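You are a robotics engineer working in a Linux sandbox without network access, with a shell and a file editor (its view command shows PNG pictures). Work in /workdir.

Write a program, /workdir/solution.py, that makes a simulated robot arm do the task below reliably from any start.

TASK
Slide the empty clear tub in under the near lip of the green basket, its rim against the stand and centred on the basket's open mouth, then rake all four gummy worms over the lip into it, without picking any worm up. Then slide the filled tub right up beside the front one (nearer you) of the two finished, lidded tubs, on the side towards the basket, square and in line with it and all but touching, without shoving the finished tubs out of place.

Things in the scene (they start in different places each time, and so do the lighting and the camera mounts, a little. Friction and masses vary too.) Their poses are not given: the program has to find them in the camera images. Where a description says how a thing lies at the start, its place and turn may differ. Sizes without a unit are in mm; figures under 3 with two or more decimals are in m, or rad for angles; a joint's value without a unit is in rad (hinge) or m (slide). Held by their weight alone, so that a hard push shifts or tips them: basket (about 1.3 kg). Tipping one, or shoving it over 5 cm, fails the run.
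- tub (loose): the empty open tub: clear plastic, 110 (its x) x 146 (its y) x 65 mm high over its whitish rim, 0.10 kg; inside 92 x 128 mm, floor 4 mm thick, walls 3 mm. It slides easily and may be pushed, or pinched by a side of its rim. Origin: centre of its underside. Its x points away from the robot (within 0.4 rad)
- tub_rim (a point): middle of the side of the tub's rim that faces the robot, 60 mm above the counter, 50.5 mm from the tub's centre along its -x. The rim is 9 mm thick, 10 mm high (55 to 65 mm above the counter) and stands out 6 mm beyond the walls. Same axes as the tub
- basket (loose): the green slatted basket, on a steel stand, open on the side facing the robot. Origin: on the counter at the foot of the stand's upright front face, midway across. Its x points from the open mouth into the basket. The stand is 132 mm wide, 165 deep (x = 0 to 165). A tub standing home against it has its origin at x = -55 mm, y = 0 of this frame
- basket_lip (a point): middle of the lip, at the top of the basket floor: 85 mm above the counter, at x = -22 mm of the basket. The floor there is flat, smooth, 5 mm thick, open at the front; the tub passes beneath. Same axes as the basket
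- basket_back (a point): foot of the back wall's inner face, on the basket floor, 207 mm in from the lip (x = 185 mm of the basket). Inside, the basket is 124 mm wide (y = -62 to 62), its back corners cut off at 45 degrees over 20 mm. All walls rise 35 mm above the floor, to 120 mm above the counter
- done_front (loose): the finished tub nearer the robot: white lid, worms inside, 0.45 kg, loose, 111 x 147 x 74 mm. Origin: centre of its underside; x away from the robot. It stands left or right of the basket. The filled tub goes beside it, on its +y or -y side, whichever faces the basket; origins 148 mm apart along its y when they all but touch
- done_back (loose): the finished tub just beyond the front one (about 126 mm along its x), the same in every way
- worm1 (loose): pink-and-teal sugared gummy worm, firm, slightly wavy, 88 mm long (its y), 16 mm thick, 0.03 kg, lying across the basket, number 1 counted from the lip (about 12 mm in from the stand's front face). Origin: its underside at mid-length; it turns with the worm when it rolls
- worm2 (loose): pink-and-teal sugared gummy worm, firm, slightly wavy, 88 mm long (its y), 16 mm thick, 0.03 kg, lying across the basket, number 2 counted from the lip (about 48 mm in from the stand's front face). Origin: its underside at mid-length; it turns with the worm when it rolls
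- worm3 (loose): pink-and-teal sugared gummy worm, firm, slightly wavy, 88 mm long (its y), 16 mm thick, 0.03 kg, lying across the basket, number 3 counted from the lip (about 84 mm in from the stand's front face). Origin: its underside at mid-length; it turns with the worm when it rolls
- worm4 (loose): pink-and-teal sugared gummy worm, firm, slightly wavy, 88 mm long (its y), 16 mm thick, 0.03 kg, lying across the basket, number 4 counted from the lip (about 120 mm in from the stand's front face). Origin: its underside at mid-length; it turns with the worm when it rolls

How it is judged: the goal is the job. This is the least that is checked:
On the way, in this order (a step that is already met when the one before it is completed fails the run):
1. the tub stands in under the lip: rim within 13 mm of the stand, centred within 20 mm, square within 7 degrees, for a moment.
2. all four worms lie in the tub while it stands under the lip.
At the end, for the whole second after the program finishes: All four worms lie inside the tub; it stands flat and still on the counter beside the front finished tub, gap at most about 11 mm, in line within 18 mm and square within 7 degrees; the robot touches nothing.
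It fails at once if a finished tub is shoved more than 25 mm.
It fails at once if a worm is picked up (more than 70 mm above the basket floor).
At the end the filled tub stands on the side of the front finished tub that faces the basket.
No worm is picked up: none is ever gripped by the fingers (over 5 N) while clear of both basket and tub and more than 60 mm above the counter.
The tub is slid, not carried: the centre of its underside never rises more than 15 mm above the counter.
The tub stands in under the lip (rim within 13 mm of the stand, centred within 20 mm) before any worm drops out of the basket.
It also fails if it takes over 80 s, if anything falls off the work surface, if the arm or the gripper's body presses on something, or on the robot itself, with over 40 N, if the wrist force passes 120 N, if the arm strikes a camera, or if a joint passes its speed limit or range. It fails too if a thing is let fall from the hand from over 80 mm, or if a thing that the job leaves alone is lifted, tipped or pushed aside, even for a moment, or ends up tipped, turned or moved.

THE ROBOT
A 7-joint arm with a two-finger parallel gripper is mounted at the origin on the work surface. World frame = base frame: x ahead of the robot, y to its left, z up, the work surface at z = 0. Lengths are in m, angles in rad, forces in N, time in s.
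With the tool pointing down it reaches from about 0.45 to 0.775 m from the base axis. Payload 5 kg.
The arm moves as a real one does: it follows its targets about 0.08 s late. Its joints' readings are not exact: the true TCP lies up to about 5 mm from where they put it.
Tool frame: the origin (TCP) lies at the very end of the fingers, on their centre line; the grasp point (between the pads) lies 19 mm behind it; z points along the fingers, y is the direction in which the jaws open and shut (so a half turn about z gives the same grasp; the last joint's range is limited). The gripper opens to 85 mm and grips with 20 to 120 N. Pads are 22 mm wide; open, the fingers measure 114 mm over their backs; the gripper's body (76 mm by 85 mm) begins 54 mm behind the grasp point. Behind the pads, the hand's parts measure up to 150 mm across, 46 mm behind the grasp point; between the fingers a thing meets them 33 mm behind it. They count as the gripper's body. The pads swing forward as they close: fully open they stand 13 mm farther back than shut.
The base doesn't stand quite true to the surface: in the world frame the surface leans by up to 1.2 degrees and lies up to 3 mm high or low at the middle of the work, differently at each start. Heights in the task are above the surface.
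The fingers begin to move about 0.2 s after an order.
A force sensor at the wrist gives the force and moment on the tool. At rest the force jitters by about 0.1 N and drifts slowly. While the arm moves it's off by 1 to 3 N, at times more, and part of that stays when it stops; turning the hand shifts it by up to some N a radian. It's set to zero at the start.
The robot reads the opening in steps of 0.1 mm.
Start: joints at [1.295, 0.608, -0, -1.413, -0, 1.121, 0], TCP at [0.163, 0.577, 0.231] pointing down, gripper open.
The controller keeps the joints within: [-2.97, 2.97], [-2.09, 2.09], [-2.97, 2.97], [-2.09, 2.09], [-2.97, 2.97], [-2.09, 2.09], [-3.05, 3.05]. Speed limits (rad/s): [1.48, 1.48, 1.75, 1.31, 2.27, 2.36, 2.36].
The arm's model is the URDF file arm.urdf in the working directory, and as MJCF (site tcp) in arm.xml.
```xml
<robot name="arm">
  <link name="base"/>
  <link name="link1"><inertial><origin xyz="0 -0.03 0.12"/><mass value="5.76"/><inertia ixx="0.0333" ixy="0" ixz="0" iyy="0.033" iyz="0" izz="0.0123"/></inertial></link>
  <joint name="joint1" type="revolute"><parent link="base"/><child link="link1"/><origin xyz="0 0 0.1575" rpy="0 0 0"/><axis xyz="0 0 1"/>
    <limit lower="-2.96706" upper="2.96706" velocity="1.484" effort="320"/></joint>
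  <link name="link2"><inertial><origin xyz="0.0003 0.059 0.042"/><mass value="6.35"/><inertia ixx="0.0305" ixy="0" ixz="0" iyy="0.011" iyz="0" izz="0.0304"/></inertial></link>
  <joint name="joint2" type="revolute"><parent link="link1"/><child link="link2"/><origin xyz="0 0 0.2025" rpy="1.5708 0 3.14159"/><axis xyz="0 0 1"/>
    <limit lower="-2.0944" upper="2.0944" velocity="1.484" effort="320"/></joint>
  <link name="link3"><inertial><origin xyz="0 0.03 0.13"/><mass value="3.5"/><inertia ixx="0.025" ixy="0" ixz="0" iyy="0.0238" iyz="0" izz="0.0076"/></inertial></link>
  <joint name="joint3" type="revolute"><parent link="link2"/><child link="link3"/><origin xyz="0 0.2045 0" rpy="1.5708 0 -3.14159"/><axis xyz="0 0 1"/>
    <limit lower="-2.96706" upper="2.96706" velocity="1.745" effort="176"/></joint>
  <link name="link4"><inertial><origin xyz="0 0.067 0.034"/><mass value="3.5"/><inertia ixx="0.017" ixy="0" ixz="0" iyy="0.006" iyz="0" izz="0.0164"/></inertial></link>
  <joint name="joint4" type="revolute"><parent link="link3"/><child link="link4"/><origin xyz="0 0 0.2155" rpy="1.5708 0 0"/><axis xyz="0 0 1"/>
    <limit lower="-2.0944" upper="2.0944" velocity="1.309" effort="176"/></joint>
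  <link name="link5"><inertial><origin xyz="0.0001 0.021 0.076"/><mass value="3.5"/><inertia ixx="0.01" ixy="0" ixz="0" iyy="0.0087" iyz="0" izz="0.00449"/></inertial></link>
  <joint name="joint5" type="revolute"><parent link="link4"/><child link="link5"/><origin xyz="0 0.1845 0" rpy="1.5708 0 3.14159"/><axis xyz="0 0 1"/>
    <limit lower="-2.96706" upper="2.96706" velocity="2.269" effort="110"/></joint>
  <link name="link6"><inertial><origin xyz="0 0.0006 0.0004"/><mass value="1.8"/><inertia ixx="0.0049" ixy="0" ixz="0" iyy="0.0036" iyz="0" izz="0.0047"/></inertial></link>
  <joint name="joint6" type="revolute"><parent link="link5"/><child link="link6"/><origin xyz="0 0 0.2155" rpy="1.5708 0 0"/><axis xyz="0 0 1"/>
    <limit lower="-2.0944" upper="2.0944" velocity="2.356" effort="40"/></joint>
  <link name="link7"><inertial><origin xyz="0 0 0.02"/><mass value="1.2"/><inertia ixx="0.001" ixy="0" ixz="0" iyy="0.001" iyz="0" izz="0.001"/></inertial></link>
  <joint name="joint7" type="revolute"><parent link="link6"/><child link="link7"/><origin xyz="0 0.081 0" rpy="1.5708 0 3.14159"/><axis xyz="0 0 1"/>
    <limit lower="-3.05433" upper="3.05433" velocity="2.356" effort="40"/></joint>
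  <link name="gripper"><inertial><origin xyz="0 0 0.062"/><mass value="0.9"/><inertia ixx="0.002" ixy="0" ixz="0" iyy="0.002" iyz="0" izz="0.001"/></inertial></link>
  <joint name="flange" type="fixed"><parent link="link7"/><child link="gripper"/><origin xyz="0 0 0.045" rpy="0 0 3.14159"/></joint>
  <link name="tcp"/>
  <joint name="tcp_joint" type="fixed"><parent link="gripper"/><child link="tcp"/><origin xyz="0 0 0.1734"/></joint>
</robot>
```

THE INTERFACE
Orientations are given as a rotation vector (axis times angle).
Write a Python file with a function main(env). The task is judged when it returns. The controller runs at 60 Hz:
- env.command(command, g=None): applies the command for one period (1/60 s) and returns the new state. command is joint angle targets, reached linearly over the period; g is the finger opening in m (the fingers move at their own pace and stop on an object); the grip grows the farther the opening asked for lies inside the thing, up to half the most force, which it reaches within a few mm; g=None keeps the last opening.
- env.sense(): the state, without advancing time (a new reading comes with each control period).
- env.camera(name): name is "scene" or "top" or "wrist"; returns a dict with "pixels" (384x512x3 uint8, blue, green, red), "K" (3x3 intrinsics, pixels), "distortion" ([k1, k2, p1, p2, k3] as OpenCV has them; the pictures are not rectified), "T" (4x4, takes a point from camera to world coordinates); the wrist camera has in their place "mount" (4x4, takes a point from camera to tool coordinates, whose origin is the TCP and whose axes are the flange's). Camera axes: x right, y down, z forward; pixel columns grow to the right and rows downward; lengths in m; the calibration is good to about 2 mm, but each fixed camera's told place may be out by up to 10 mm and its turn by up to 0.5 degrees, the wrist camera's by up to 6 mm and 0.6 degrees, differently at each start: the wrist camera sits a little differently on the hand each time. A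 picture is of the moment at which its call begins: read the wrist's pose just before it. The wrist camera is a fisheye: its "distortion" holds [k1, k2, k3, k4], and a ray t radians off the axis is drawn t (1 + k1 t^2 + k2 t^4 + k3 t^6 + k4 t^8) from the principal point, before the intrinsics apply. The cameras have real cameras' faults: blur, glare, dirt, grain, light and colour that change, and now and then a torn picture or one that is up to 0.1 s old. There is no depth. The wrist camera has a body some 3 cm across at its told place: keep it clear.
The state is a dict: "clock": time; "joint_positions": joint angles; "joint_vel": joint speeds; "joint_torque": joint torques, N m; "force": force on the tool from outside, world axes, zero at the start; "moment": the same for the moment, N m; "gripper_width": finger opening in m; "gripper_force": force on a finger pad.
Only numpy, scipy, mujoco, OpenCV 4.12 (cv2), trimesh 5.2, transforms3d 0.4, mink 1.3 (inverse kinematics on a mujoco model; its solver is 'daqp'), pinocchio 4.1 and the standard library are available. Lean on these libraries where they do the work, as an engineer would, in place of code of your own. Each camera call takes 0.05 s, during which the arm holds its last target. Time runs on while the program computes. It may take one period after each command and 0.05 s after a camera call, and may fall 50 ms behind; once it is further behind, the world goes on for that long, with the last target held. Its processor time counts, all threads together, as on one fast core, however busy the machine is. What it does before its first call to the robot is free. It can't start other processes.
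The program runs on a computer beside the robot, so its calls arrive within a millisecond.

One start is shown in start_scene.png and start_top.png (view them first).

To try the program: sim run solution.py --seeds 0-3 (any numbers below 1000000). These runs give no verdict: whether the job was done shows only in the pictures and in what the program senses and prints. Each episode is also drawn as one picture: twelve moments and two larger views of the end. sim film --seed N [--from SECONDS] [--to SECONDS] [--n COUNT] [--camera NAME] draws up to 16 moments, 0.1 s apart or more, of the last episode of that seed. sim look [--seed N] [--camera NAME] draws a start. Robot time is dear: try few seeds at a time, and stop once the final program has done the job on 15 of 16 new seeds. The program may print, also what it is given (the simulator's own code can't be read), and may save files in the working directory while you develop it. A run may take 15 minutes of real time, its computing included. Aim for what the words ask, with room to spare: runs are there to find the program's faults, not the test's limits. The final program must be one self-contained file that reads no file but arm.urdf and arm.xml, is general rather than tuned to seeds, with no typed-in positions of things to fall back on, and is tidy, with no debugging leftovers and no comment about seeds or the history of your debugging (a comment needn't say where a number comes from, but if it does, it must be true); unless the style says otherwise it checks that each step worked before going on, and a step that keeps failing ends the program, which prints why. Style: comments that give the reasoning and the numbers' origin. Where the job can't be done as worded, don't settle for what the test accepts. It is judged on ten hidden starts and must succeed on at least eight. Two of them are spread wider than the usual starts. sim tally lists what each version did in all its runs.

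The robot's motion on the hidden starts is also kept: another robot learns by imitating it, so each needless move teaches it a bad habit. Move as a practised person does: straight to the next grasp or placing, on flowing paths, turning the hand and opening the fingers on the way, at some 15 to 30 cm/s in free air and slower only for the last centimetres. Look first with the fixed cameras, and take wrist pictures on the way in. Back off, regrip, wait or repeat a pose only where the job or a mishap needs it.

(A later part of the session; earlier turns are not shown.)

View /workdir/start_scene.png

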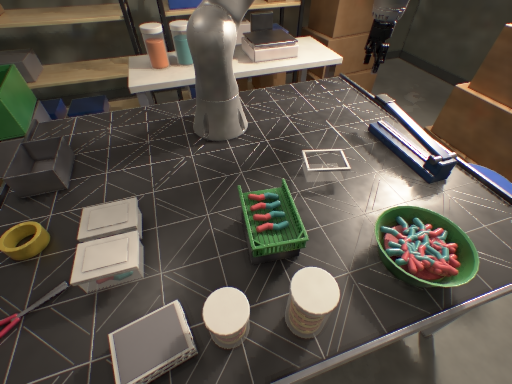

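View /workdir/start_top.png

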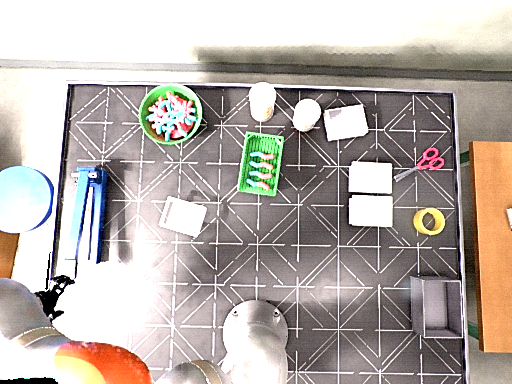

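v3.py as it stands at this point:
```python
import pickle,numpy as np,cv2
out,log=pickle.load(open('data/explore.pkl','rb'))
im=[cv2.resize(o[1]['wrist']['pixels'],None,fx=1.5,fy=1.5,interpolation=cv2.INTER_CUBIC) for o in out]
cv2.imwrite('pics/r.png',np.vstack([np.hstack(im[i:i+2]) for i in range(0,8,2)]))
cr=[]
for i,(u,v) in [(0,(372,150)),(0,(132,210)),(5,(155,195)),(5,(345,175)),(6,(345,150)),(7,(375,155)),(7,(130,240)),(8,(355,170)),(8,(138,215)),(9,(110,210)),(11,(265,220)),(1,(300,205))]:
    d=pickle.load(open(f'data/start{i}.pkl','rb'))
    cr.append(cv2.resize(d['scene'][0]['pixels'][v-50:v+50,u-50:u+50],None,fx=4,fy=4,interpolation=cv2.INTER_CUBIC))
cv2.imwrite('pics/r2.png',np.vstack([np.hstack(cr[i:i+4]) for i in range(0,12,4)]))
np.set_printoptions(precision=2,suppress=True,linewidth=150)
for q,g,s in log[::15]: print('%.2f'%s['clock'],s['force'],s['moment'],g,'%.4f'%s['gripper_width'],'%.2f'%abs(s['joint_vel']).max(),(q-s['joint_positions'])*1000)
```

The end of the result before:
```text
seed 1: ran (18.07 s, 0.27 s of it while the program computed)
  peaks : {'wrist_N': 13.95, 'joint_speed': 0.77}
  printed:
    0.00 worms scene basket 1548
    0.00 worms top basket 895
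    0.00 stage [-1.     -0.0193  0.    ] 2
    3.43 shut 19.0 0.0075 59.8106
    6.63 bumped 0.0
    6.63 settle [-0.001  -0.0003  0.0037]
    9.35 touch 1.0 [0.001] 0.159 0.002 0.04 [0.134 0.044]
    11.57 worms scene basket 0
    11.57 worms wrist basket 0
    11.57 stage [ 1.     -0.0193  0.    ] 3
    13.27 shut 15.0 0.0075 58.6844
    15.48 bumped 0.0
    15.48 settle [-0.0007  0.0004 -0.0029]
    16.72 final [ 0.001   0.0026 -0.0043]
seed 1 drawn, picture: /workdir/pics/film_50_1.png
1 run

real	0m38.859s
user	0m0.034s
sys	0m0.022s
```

```bash
cd /workdir; cat > an.py <<'E'
import sys,pickle,numpy as np,cv2,part1 as S
arm=S.Arm()
def plot(L,W=1536):
    t=np.array([c[2]['clock'] for c in L['cmd']]);F=np.array([c[2]['force'] for c in L['cmd']])
    P=np.array([arm.tool(c[2]['joint_positions'])[:3,3] for c in L['cmd']])
    v=np.array([np.linalg.norm((lambda w:w[:3]+np.cross(w[3:],p))(arm.joint_twists(c[2]['joint_positions'])@c[2]['joint_vel'])) for c,p in zip(L['cmd'],P)])
    g=np.array([c[2]['gripper_width'] for c in L['cmd']])
    im=np.full((400,W,3),255,'u1');X=t/t[-1]*(W-10)
    for s in range(int(t[-1])+1):
        x=int(s/t[-1]*(W-10));cv2.line(im,(x,0),(x,400),(225,)*3);cv2.putText(im,str(s),(x,12),0,.4,(0,0,0))
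    for y in (30,80,130,180,230,395,345,295,245): cv2.line(im,(0,y),(W,y),(200,)*3)
    for y,c in [(130-F[:,0]*10,(0,0,255)),(130-F[:,1]*10,(0,160,0)),(130-F[:,2]*10,(255,0,0)),(395-v*500,(0,0,0)),(395-P[:,2]*500,(255,0,255)),(395-g*1000,(0,160,255))]:
        cv2.polylines(im,[np.int32(np.c_[X,y])],False,c,1,cv2.LINE_AA)
    return im
def pics(L):
    ims=[]
    for p in L['pics'][6:]:
        im=p['shot']['pixels'].copy();k=0
        for cam,name,px,m,good,sur,ok,_ in p['obs']:
            for a,b,g in zip(px,m,good):
                cv2.circle(im,tuple(np.int32(a+.5).tolist()),1,(255,0,0),-1)
                if g: cv2.circle(im,tuple(np.int32(b+.5).tolist()),1,(0,0,255) if ok else (0,255,255),-1)
            k+=1;cv2.putText(im,'%s %d/%d %d'%(name,good.sum(),len(good),sur),(3,14+14*k),0,.45,(0,255,255))
        cv2.putText(im,'%.2f'%p['state']['clock'],(3,14),0,.5,(0,255,255));ims.append(im)
    while len(ims)%4: ims.append(ims[0]*0)
    return np.vstack([np.hstack(ims[i:i+4]) for i in range(0,len(ims),4)])
if __name__=='__main__':
    Ls=[pickle.load(open(f'data/run{s}.pkl','rb')) for s in sys.argv[1:]]
    cv2.imwrite('pics/plot.png',np.vstack([plot(L) for L in Ls]));cv2.imwrite('pics/r.png',pics(Ls[0]))
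E
python an.py 1
```

View /workdir/pics/film_50_1.png

View /workdir/pics/r.png

View /workdir/pics/plot.png

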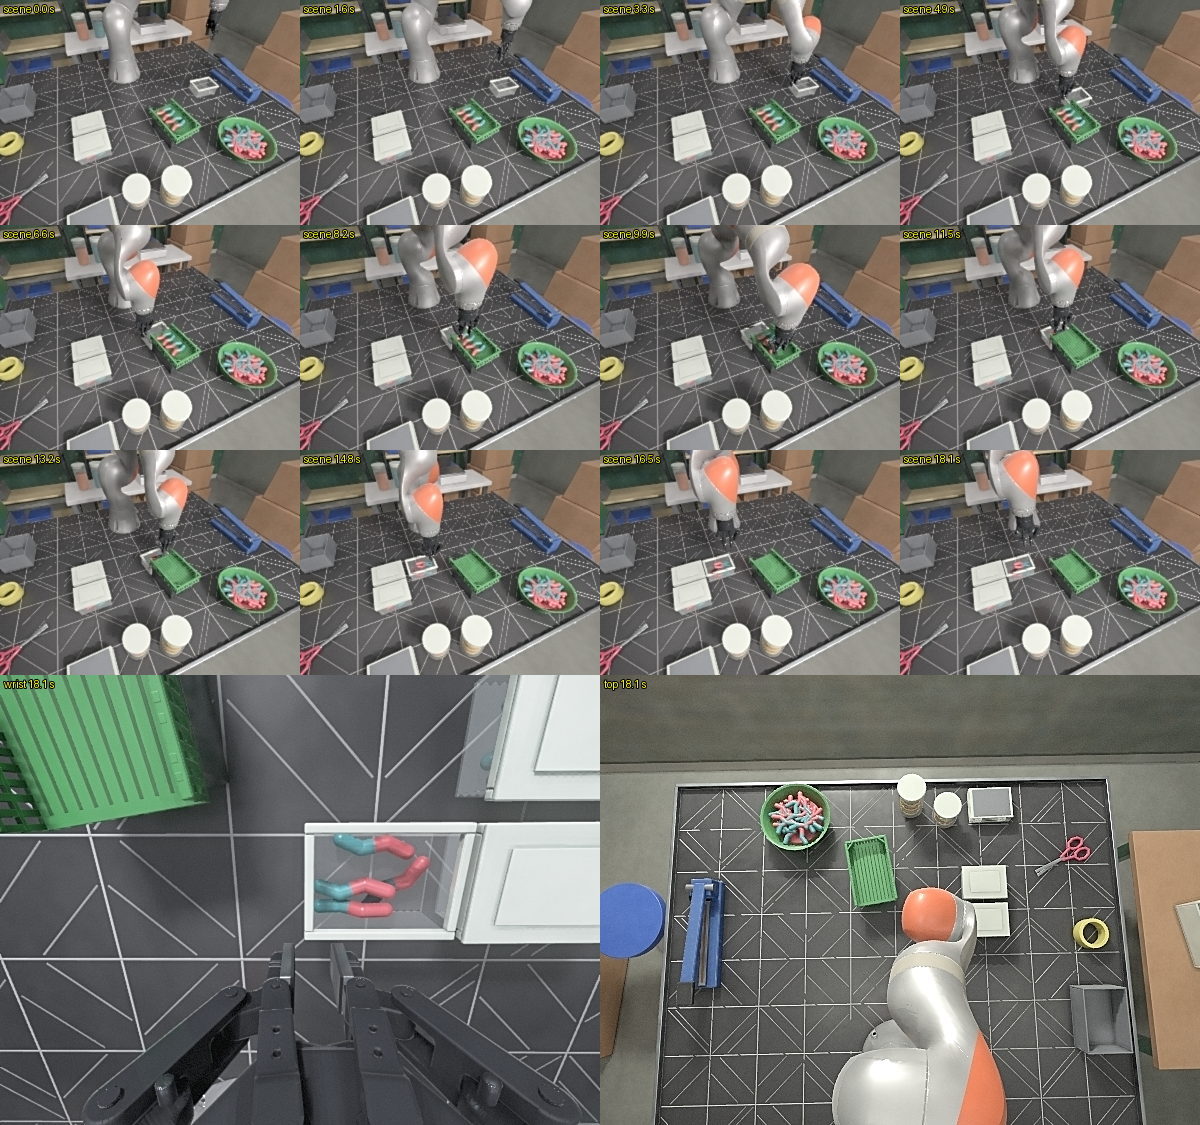

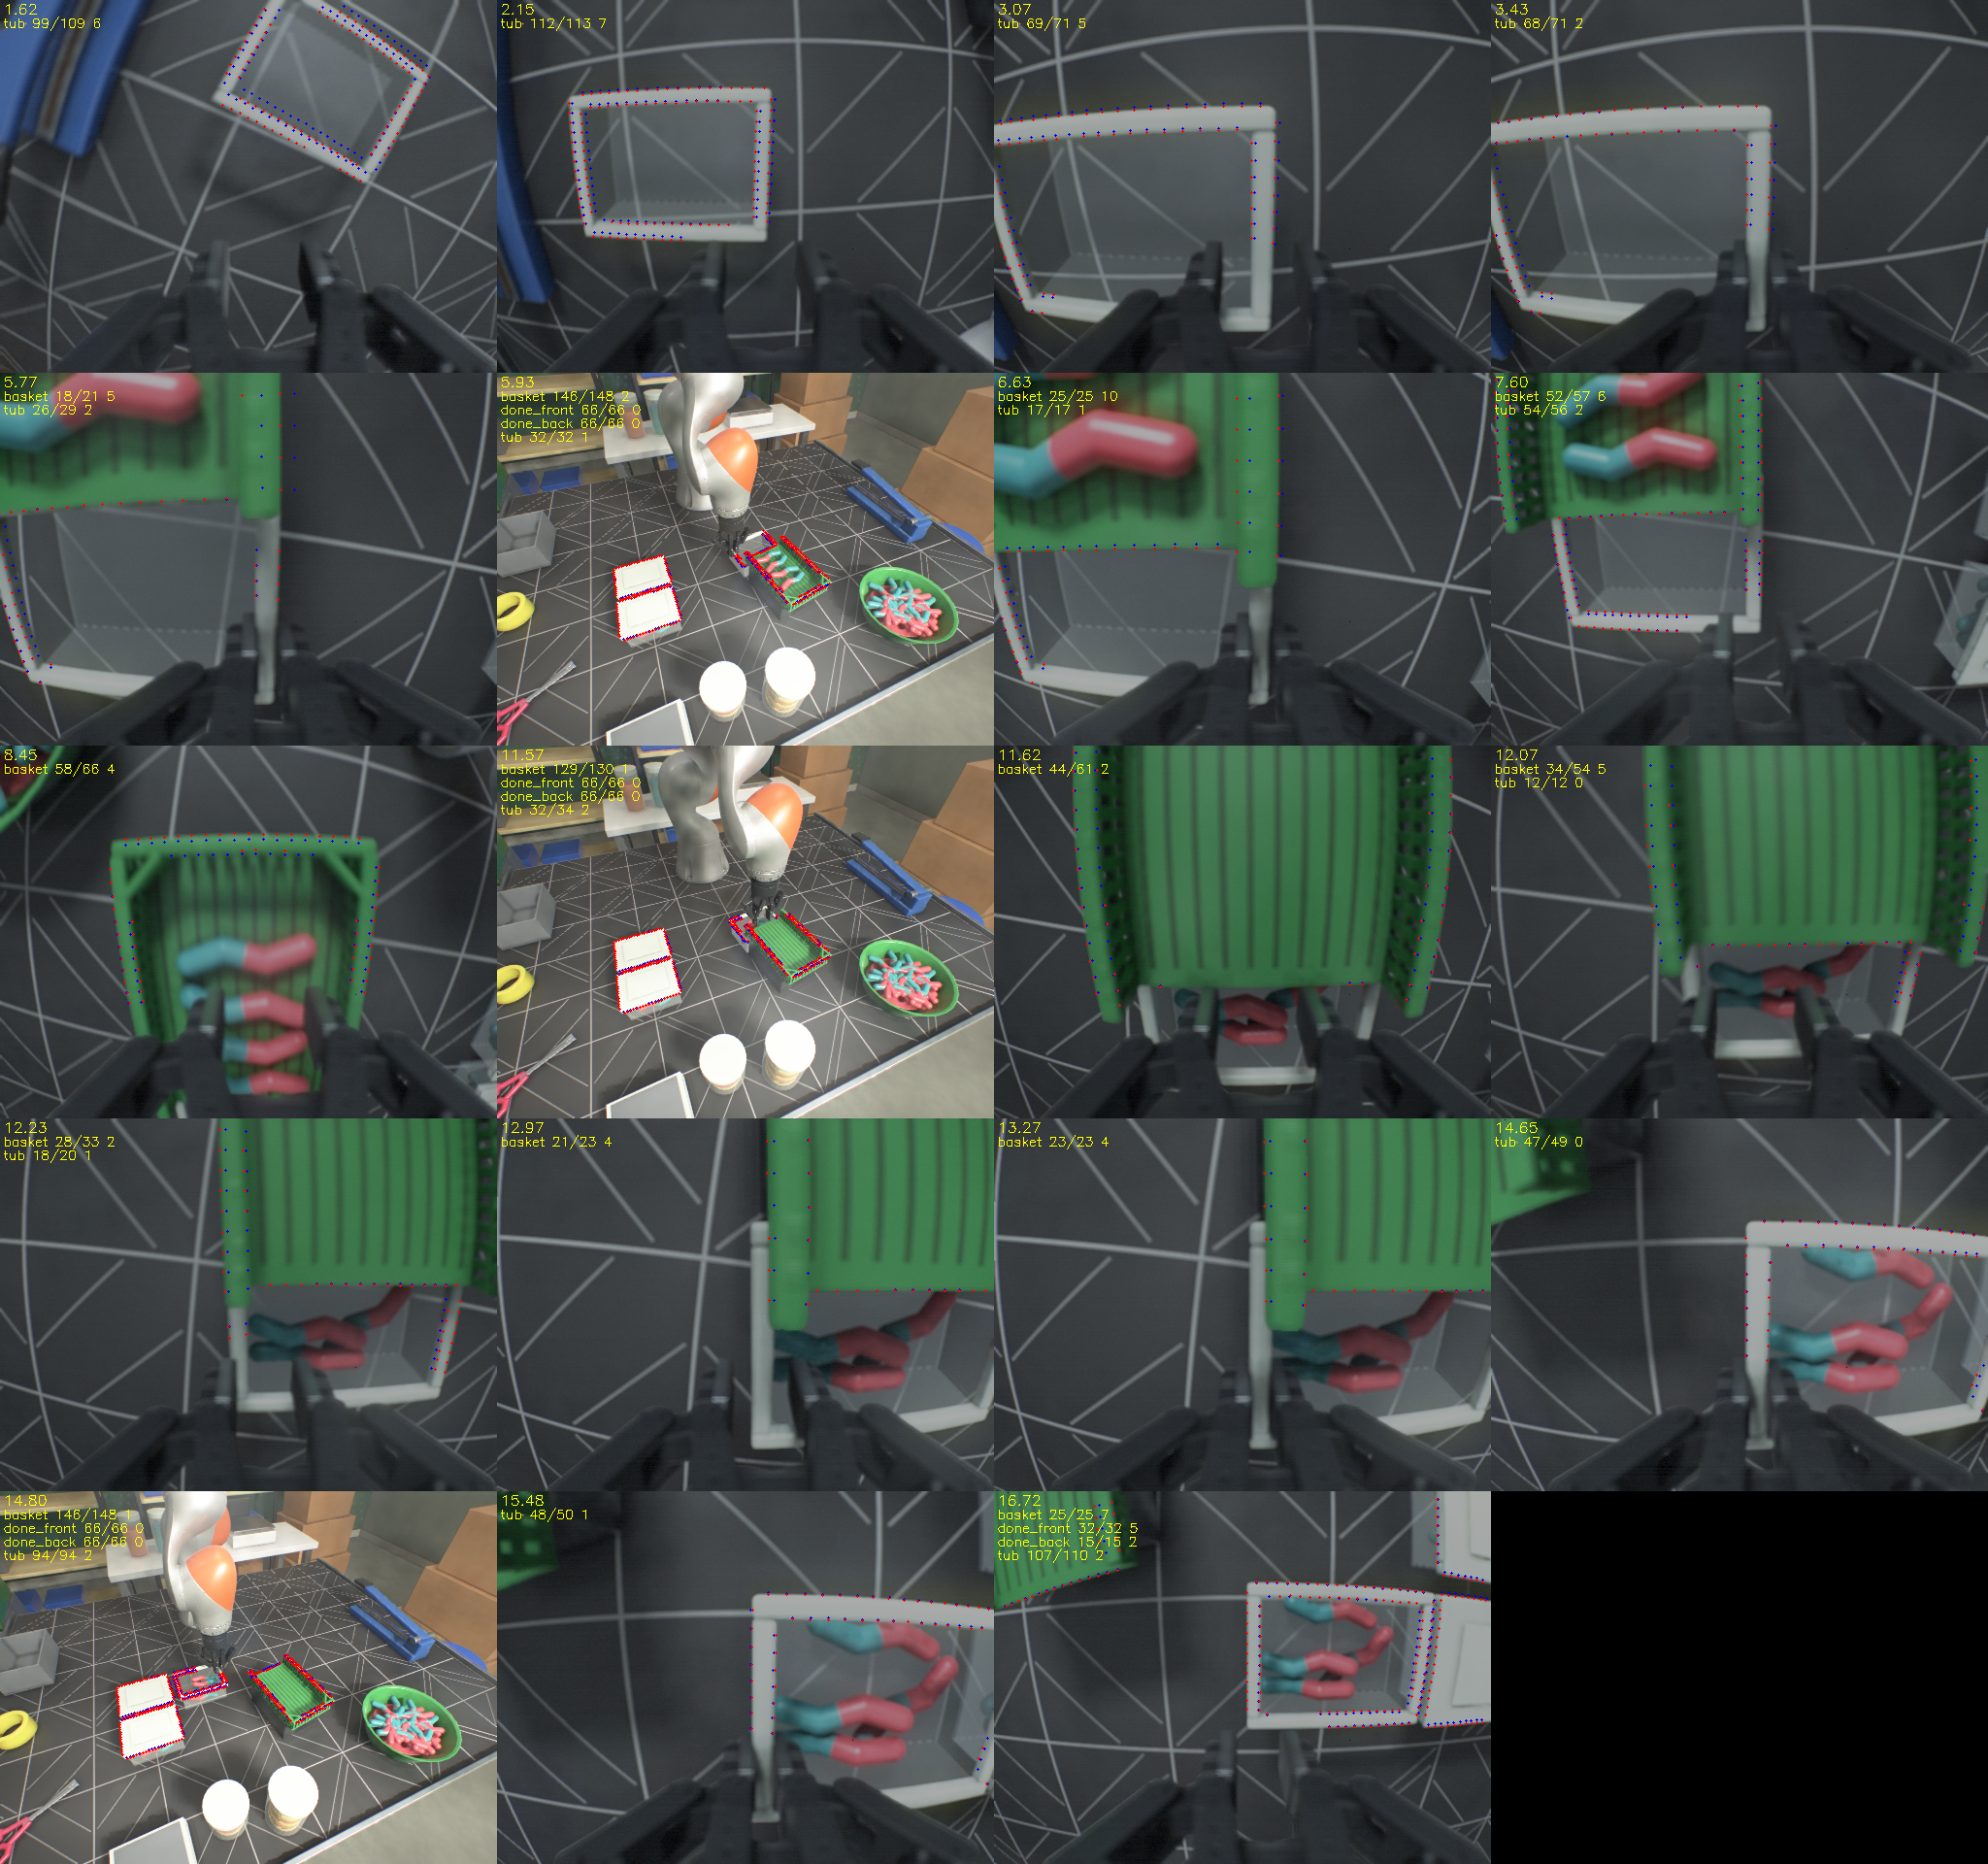

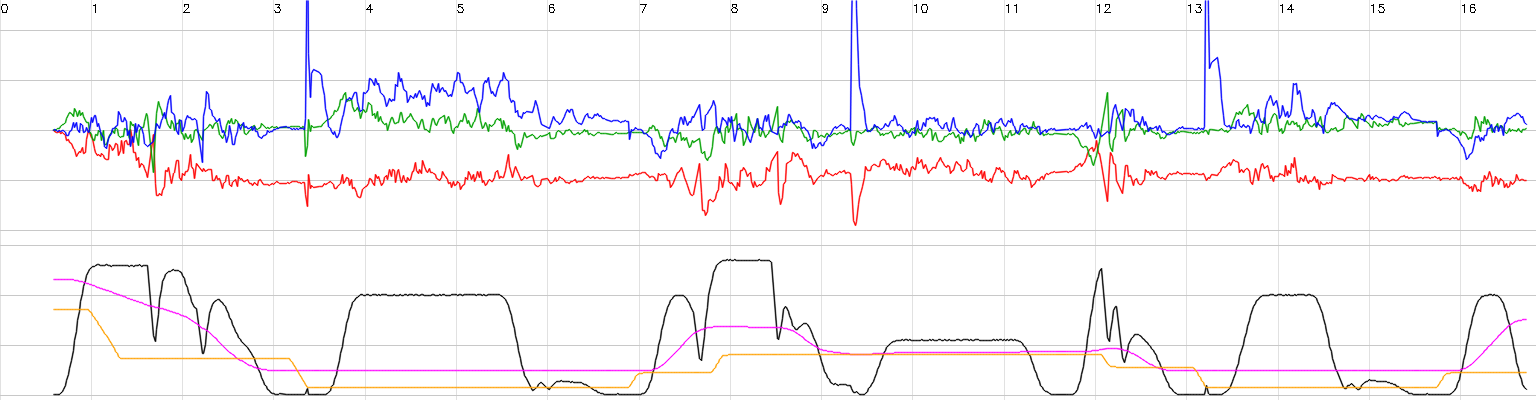

